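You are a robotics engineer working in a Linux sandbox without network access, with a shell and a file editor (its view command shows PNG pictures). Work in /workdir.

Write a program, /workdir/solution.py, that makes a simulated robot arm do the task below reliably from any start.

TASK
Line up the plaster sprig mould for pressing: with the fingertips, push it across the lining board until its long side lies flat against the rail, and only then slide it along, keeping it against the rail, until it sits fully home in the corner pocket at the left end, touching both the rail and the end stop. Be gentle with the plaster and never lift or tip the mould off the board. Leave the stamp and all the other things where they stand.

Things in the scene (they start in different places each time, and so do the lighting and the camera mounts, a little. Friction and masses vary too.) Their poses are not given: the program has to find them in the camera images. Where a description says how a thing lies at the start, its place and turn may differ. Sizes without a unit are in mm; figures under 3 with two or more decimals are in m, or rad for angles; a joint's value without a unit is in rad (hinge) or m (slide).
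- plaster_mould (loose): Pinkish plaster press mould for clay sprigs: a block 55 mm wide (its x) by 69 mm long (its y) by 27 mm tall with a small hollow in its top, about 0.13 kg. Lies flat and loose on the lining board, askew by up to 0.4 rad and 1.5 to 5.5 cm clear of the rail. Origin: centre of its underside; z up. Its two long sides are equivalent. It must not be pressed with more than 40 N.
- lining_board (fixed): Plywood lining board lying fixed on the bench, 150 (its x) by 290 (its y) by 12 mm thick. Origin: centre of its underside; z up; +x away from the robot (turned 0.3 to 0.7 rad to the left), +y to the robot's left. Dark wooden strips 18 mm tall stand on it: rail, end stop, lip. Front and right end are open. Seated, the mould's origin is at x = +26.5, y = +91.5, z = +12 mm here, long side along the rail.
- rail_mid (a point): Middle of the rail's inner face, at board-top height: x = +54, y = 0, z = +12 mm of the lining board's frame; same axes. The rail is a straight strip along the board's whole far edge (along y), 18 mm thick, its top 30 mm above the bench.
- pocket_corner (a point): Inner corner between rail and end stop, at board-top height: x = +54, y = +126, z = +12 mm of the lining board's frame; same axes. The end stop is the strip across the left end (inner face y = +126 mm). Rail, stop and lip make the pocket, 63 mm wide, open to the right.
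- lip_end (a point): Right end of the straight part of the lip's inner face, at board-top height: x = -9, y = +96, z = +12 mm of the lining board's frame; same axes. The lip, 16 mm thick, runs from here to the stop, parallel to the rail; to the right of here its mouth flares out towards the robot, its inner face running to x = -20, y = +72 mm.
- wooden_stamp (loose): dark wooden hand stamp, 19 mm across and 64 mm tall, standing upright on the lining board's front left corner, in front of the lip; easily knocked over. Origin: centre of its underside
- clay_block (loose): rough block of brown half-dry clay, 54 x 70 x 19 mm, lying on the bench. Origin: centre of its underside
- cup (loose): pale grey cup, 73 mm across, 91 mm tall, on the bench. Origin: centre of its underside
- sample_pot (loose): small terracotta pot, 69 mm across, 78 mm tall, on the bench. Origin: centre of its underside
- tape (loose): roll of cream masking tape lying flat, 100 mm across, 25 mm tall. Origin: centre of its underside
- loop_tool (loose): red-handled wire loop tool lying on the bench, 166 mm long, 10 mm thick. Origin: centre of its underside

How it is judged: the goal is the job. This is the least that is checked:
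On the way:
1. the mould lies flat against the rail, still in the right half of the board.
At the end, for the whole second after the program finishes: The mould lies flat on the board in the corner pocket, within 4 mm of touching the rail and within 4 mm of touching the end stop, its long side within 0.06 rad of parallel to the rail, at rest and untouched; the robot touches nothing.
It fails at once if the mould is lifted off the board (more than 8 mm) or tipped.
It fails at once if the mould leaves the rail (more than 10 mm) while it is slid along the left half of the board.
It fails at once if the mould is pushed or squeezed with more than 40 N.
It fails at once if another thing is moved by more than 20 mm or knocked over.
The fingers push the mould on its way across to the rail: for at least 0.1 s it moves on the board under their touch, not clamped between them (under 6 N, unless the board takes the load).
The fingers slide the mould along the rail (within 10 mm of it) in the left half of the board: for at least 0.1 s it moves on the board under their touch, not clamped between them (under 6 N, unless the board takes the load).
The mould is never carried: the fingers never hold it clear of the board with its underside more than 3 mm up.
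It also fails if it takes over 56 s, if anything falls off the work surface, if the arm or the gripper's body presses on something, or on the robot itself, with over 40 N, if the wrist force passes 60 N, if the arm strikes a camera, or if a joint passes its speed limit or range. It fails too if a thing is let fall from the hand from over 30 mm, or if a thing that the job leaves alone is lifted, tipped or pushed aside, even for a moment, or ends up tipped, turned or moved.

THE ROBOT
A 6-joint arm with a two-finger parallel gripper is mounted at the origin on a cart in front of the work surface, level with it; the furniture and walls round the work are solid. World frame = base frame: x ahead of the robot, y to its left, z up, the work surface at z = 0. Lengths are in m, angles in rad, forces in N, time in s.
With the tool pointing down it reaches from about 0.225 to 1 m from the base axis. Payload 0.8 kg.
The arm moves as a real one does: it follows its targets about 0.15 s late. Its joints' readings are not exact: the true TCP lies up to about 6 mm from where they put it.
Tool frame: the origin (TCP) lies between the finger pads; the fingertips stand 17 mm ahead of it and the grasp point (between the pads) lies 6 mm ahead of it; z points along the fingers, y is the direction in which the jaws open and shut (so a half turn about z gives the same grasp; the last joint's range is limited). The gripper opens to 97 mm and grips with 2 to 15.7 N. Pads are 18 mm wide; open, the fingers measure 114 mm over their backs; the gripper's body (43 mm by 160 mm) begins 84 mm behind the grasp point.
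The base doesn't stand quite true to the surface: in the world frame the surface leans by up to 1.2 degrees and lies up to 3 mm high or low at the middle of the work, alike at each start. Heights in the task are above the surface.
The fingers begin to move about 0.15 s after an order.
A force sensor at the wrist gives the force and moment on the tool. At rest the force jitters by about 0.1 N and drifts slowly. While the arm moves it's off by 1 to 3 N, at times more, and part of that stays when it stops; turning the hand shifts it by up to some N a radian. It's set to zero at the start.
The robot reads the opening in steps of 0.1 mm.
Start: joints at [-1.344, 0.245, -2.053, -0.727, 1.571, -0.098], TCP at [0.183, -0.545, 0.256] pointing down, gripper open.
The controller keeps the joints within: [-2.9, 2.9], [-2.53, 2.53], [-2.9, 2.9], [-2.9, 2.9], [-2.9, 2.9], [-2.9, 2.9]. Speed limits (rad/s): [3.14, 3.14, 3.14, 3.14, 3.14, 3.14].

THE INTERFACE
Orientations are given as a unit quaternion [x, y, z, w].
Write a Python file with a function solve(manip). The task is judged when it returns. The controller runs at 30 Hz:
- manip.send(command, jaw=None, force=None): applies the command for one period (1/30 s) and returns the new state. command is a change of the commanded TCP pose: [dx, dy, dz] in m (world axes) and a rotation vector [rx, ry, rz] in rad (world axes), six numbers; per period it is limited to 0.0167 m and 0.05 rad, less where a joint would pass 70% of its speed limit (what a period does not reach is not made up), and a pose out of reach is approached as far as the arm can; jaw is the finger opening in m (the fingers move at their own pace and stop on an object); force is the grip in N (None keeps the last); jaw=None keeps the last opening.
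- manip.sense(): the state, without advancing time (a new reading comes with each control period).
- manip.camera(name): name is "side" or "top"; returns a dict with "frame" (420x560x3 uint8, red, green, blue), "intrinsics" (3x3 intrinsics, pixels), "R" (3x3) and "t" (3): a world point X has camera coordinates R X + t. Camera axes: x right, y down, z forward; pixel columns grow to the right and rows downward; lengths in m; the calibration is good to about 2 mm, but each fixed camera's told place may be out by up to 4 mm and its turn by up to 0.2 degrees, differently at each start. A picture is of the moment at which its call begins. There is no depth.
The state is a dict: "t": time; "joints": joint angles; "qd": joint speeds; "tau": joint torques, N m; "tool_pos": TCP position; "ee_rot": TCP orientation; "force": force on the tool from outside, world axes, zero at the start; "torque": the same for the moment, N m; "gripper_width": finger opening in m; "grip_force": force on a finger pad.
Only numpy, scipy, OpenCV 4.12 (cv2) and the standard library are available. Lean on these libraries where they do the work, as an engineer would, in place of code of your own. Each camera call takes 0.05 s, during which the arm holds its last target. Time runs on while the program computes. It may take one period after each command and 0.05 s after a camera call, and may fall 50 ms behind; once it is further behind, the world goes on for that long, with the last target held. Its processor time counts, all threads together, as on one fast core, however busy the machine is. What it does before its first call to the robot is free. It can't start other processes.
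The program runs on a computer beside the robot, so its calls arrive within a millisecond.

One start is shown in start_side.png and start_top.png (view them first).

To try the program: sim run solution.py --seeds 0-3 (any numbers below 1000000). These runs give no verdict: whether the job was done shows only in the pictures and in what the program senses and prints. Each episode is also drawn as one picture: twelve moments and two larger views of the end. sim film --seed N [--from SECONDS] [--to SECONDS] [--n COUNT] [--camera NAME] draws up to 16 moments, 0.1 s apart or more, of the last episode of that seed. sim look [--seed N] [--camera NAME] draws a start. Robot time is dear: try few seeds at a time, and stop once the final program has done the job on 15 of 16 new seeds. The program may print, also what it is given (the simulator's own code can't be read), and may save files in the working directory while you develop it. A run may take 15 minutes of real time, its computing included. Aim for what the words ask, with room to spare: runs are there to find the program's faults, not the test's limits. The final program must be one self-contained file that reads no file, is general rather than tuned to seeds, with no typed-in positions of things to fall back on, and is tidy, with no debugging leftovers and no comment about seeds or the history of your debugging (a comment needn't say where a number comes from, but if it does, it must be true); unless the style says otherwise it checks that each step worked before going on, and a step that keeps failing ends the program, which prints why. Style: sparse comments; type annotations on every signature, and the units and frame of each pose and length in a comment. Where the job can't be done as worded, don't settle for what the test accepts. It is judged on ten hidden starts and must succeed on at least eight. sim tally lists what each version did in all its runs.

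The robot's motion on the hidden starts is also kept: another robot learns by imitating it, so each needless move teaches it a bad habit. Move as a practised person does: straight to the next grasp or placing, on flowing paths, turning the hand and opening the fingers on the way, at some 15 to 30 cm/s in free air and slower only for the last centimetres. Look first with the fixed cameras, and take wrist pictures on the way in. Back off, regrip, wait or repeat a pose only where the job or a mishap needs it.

View /workdir/start_side.png

View /workdir/start_top.png

```bash
cd /workdir; ls -la; sim --help; python3 -V; nproc
```

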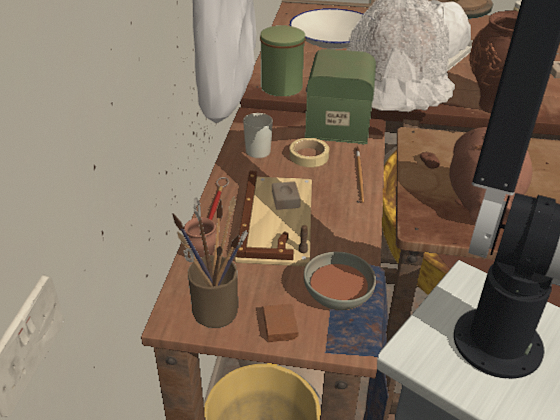

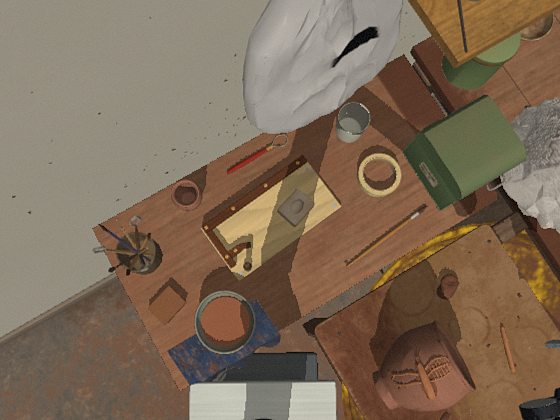

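```text
total 772
drwxr-xr-x  3 agent agent   4096 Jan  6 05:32 .
drwxr-xr-x 23 root  root    4096 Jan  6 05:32 ..
drwxr-xr-x  2 agent agent   4096 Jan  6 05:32 pics
-rw-r--r--  1 agent agent 370332 Jan  1  1970 start_side.png
-rw-r--r--  1 agent agent 401671 Jan  1  1970 start_top.png
usage: sim [-h] {run,look,film,tally} ...

positional arguments:
  {run,look,film,tally}

options:
  -h, --help            show this help message and exit
Python 3.13.15
4
```

```bash
cd /workdir; sim run --help; sim look --help; sim film --help; ls pics; cat > grab.py <<'E'
import numpy as np, pickle, os, time
def solve(manip):
    d={n:manip.camera(n) for n in ("top","side")}
    d['top2']=manip.camera('top')
    d['state']=manip.sense()
    os.makedirs('data',exist_ok=True)
    k=len(os.listdir('data'))
    pickle.dump(d,open(f'data/s{time.time_ns()}.pkl','wb'))
    np.set_printoptions(precision=4,suppress=True)
    for n in ('top','side'):
        c=d[n];print(n,c['intrinsics'],c['R'],-c['R'].T@c['t'])
    print(d['state'])
E
sim run grab.py --seeds 0-1
```

```text
usage: sim run [-h] [--seeds SEEDS] [--film] program

positional arguments:
  program

options:
  -h, --help     show this help message and exit
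  --seeds SEEDS
  --film
usage: sim look [-h] [--seed SEED] [--camera CAMERA]

options:
  -h, --help       show this help message and exit
  --seed SEED
  --camera CAMERA
usage: sim film [-h] [--seed SEED] [--from START] [--to STOP] [--n N]
                [--camera CAMERA]

options:
  -h, --help       show this help message and exit
  --seed SEED
  --from START
  --to STOP
  --n N
  --camera CAMERA
seed 0: ran (1.45 s)
  peaks (forces smoothed over 0.04 s; joint_speed as a share of its limit): {'wrist_N': 0.01, 'joint_speed': 0.0}
  printed:
    top [[593.576    0.     274.7274]
     [  0.     593.576  204.2048]
     [  0.       0.       1.    ]] [[ 0.0041 -0.9999  0.0145]
     [-0.985  -0.0065 -0.1726]
     [ 0.1727 -0.0135 -0.9849]] [0.3172 0.0162 1.3379]
    side [[612.1867   0.     267.1502]
     [  0.     612.1867 205.7908]
     [  0.       0.       1.    ]] [[-0.777  -0.6294 -0.0031]
     [-0.3633  0.4526 -0.8143]
     [ 0.514  -0.6316 -0.5804]] [-0.1588  0.8097  0.8169]
    {'t': 0.15, 'joints': array([-1.3444,  0.2458, -2.0532, -0.7262,  1.5708, -0.0984]), 'qd': array([-0.0007, -0.0003, -0.0006, -0.0009, -0.0005, -0.0001]), 'tau': array([  0.1238, -13.9621,   7.8549,  -1.4756,   0.0311,   0.0208]), 'tool_pos': array([ 0.1834, -0.5445,  0.2547]), 'ee_rot': array([ 0.8121, -0.5835, -0.0008, -0.0007]), 'force': array([-0.0188,  0.1232, -0.0871]), 'torque': array([-0.0004,  0.0081, -0.0086]), 'grip_force': 0.0, 'gripper_width': 0.096579}
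seed 1: ran (1.45 s)
  peaks (forces smoothed over 0.04 s; joint_speed as a share of its limit): {'wrist_N': 0.01, 'joint_speed': 0.0}
  printed:
    top [[593.576    0.     274.7274]
     [  0.     593.576  204.2048]
     [  0.       0.       1.    ]] [[-0.0191 -0.9997  0.0172]
     [-0.9888  0.0164 -0.1486]
     [ 0.1483 -0.0198 -0.9888]] [0.3195 0.0048 1.3352]
    side [[612.1867   0.     267.1502]
     [  0.     612.1867 205.7908]
     [  0.       0.       1.    ]] [[-0.7876 -0.6162  0.0037]
     [-0.3705  0.4688 -0.8019]
     [ 0.4923 -0.6329 -0.5975]] [-0.1412  0.8151  0.8398]
    {'t': 0.15, 'joints': array([-1.3444,  0.2458, -2.0532, -0.7262,  1.5708, -0.0984]), 'qd': array([-0.0004,  0.0001,  0.0002, -0.0021, -0.0004, -0.    ]), 'tau': array([  0.1464, -13.9289,   7.8878,  -1.4669,   0.0236,  -0.0213]), 'tool_pos': array([ 0.1834, -0.5445,  0.2547]), 'ee_rot': array([ 0.8121, -0.5835, -0.0008, -0.0007]), 'force': array([ 0.0966, -0.004 ,  0.0131]), 'torque': array([-0.0018, -0.0057,  0.0119]), 'grip_force': 0.0, 'gripper_width': 0.096579}
2 run
```

```bash
cd /workdir; sed -i '/print\|for n in (.top.,.side.):$/d' grab.py; cat grab.py; sim run grab.py --seeds 2-11 | tail -5; ls data pics; sim look --seed 3; sim tally
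```

```text
import numpy as np, pickle, os, time
def solve(manip):
    d={n:manip.camera(n) for n in ("top","side")}
    d['top2']=manip.camera('top')
    d['state']=manip.sense()
    os.makedirs('data',exist_ok=True)
    k=len(os.listdir('data'))
    pickle.dump(d,open(f'data/s{time.time_ns()}.pkl','wb'))
seed 10: ran (1.45 s)
  peaks (forces smoothed over 0.04 s; joint_speed as a share of its limit): {'wrist_N': 0.01, 'joint_speed': 0.0}
seed 11: ran (1.45 s)
  peaks (forces smoothed over 0.04 s; joint_speed as a share of its limit): {'wrist_N': 0.01, 'joint_speed': 0.0}
10 run
data:
s1799213559441994789.pkl
s1799213559461079842.pkl
s1799213567998089258.pkl
s1799213568267643561.pkl
s1799213568757443842.pkl
s1799213568805880126.pkl
s1799213572359161618.pkl
s1799213573112213626.pkl
s1799213573441815902.pkl
s1799213573611203763.pkl
s1799213575850021145.pkl
s1799213577169755819.pkl

pics:
picture: /workdir/pics/look_1.png
version 1, grab.py: 2 runs, on seeds 0-1; peak wrist force 0 N, highest fall 0 mm, largest shift of a thing to be left alone 0 mm
version 2, grab.py: 10 runs, on seeds 2-11; peak wrist force 0 N, highest fall 0 mm, largest shift of a thing to be left alone 0 mm
The program as it stands hasn't run.
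```

```bash
cd /workdir; cat > mont.py <<'E'
import pickle,glob,cv2,numpy as np
fs=sorted(glob.glob('data/*.pkl'))
for cam,box in (('top',(170,120,380,310)),('side',(190,130,370,300))):
    ims=[]
    for f in fs[:12]:
        d=pickle.load(open(f,'rb'))
        im=d[cam]['frame'][box[1]:box[3],box[0]:box[2],::-1]
        ims.append(cv2.resize(im,None,fx=2.2,fy=2.2,interpolation=cv2.INTER_CUBIC))
    cv2.imwrite(f'pics/m_{cam}.png',np.vstack([np.hstack(ims[i:i+4]) for i in range(0,12,4)]))
d=pickle.load(open(fs[0],'rb'));print(np.std(d['top']['frame'].astype(float)-d['top2']['frame']))
E
python3 mont.py
```

View /workdir/pics/m_top.png

View /workdir/pics/m_side.png

View /workdir/pics/look_1.png

```text
3.2304023513288604
```

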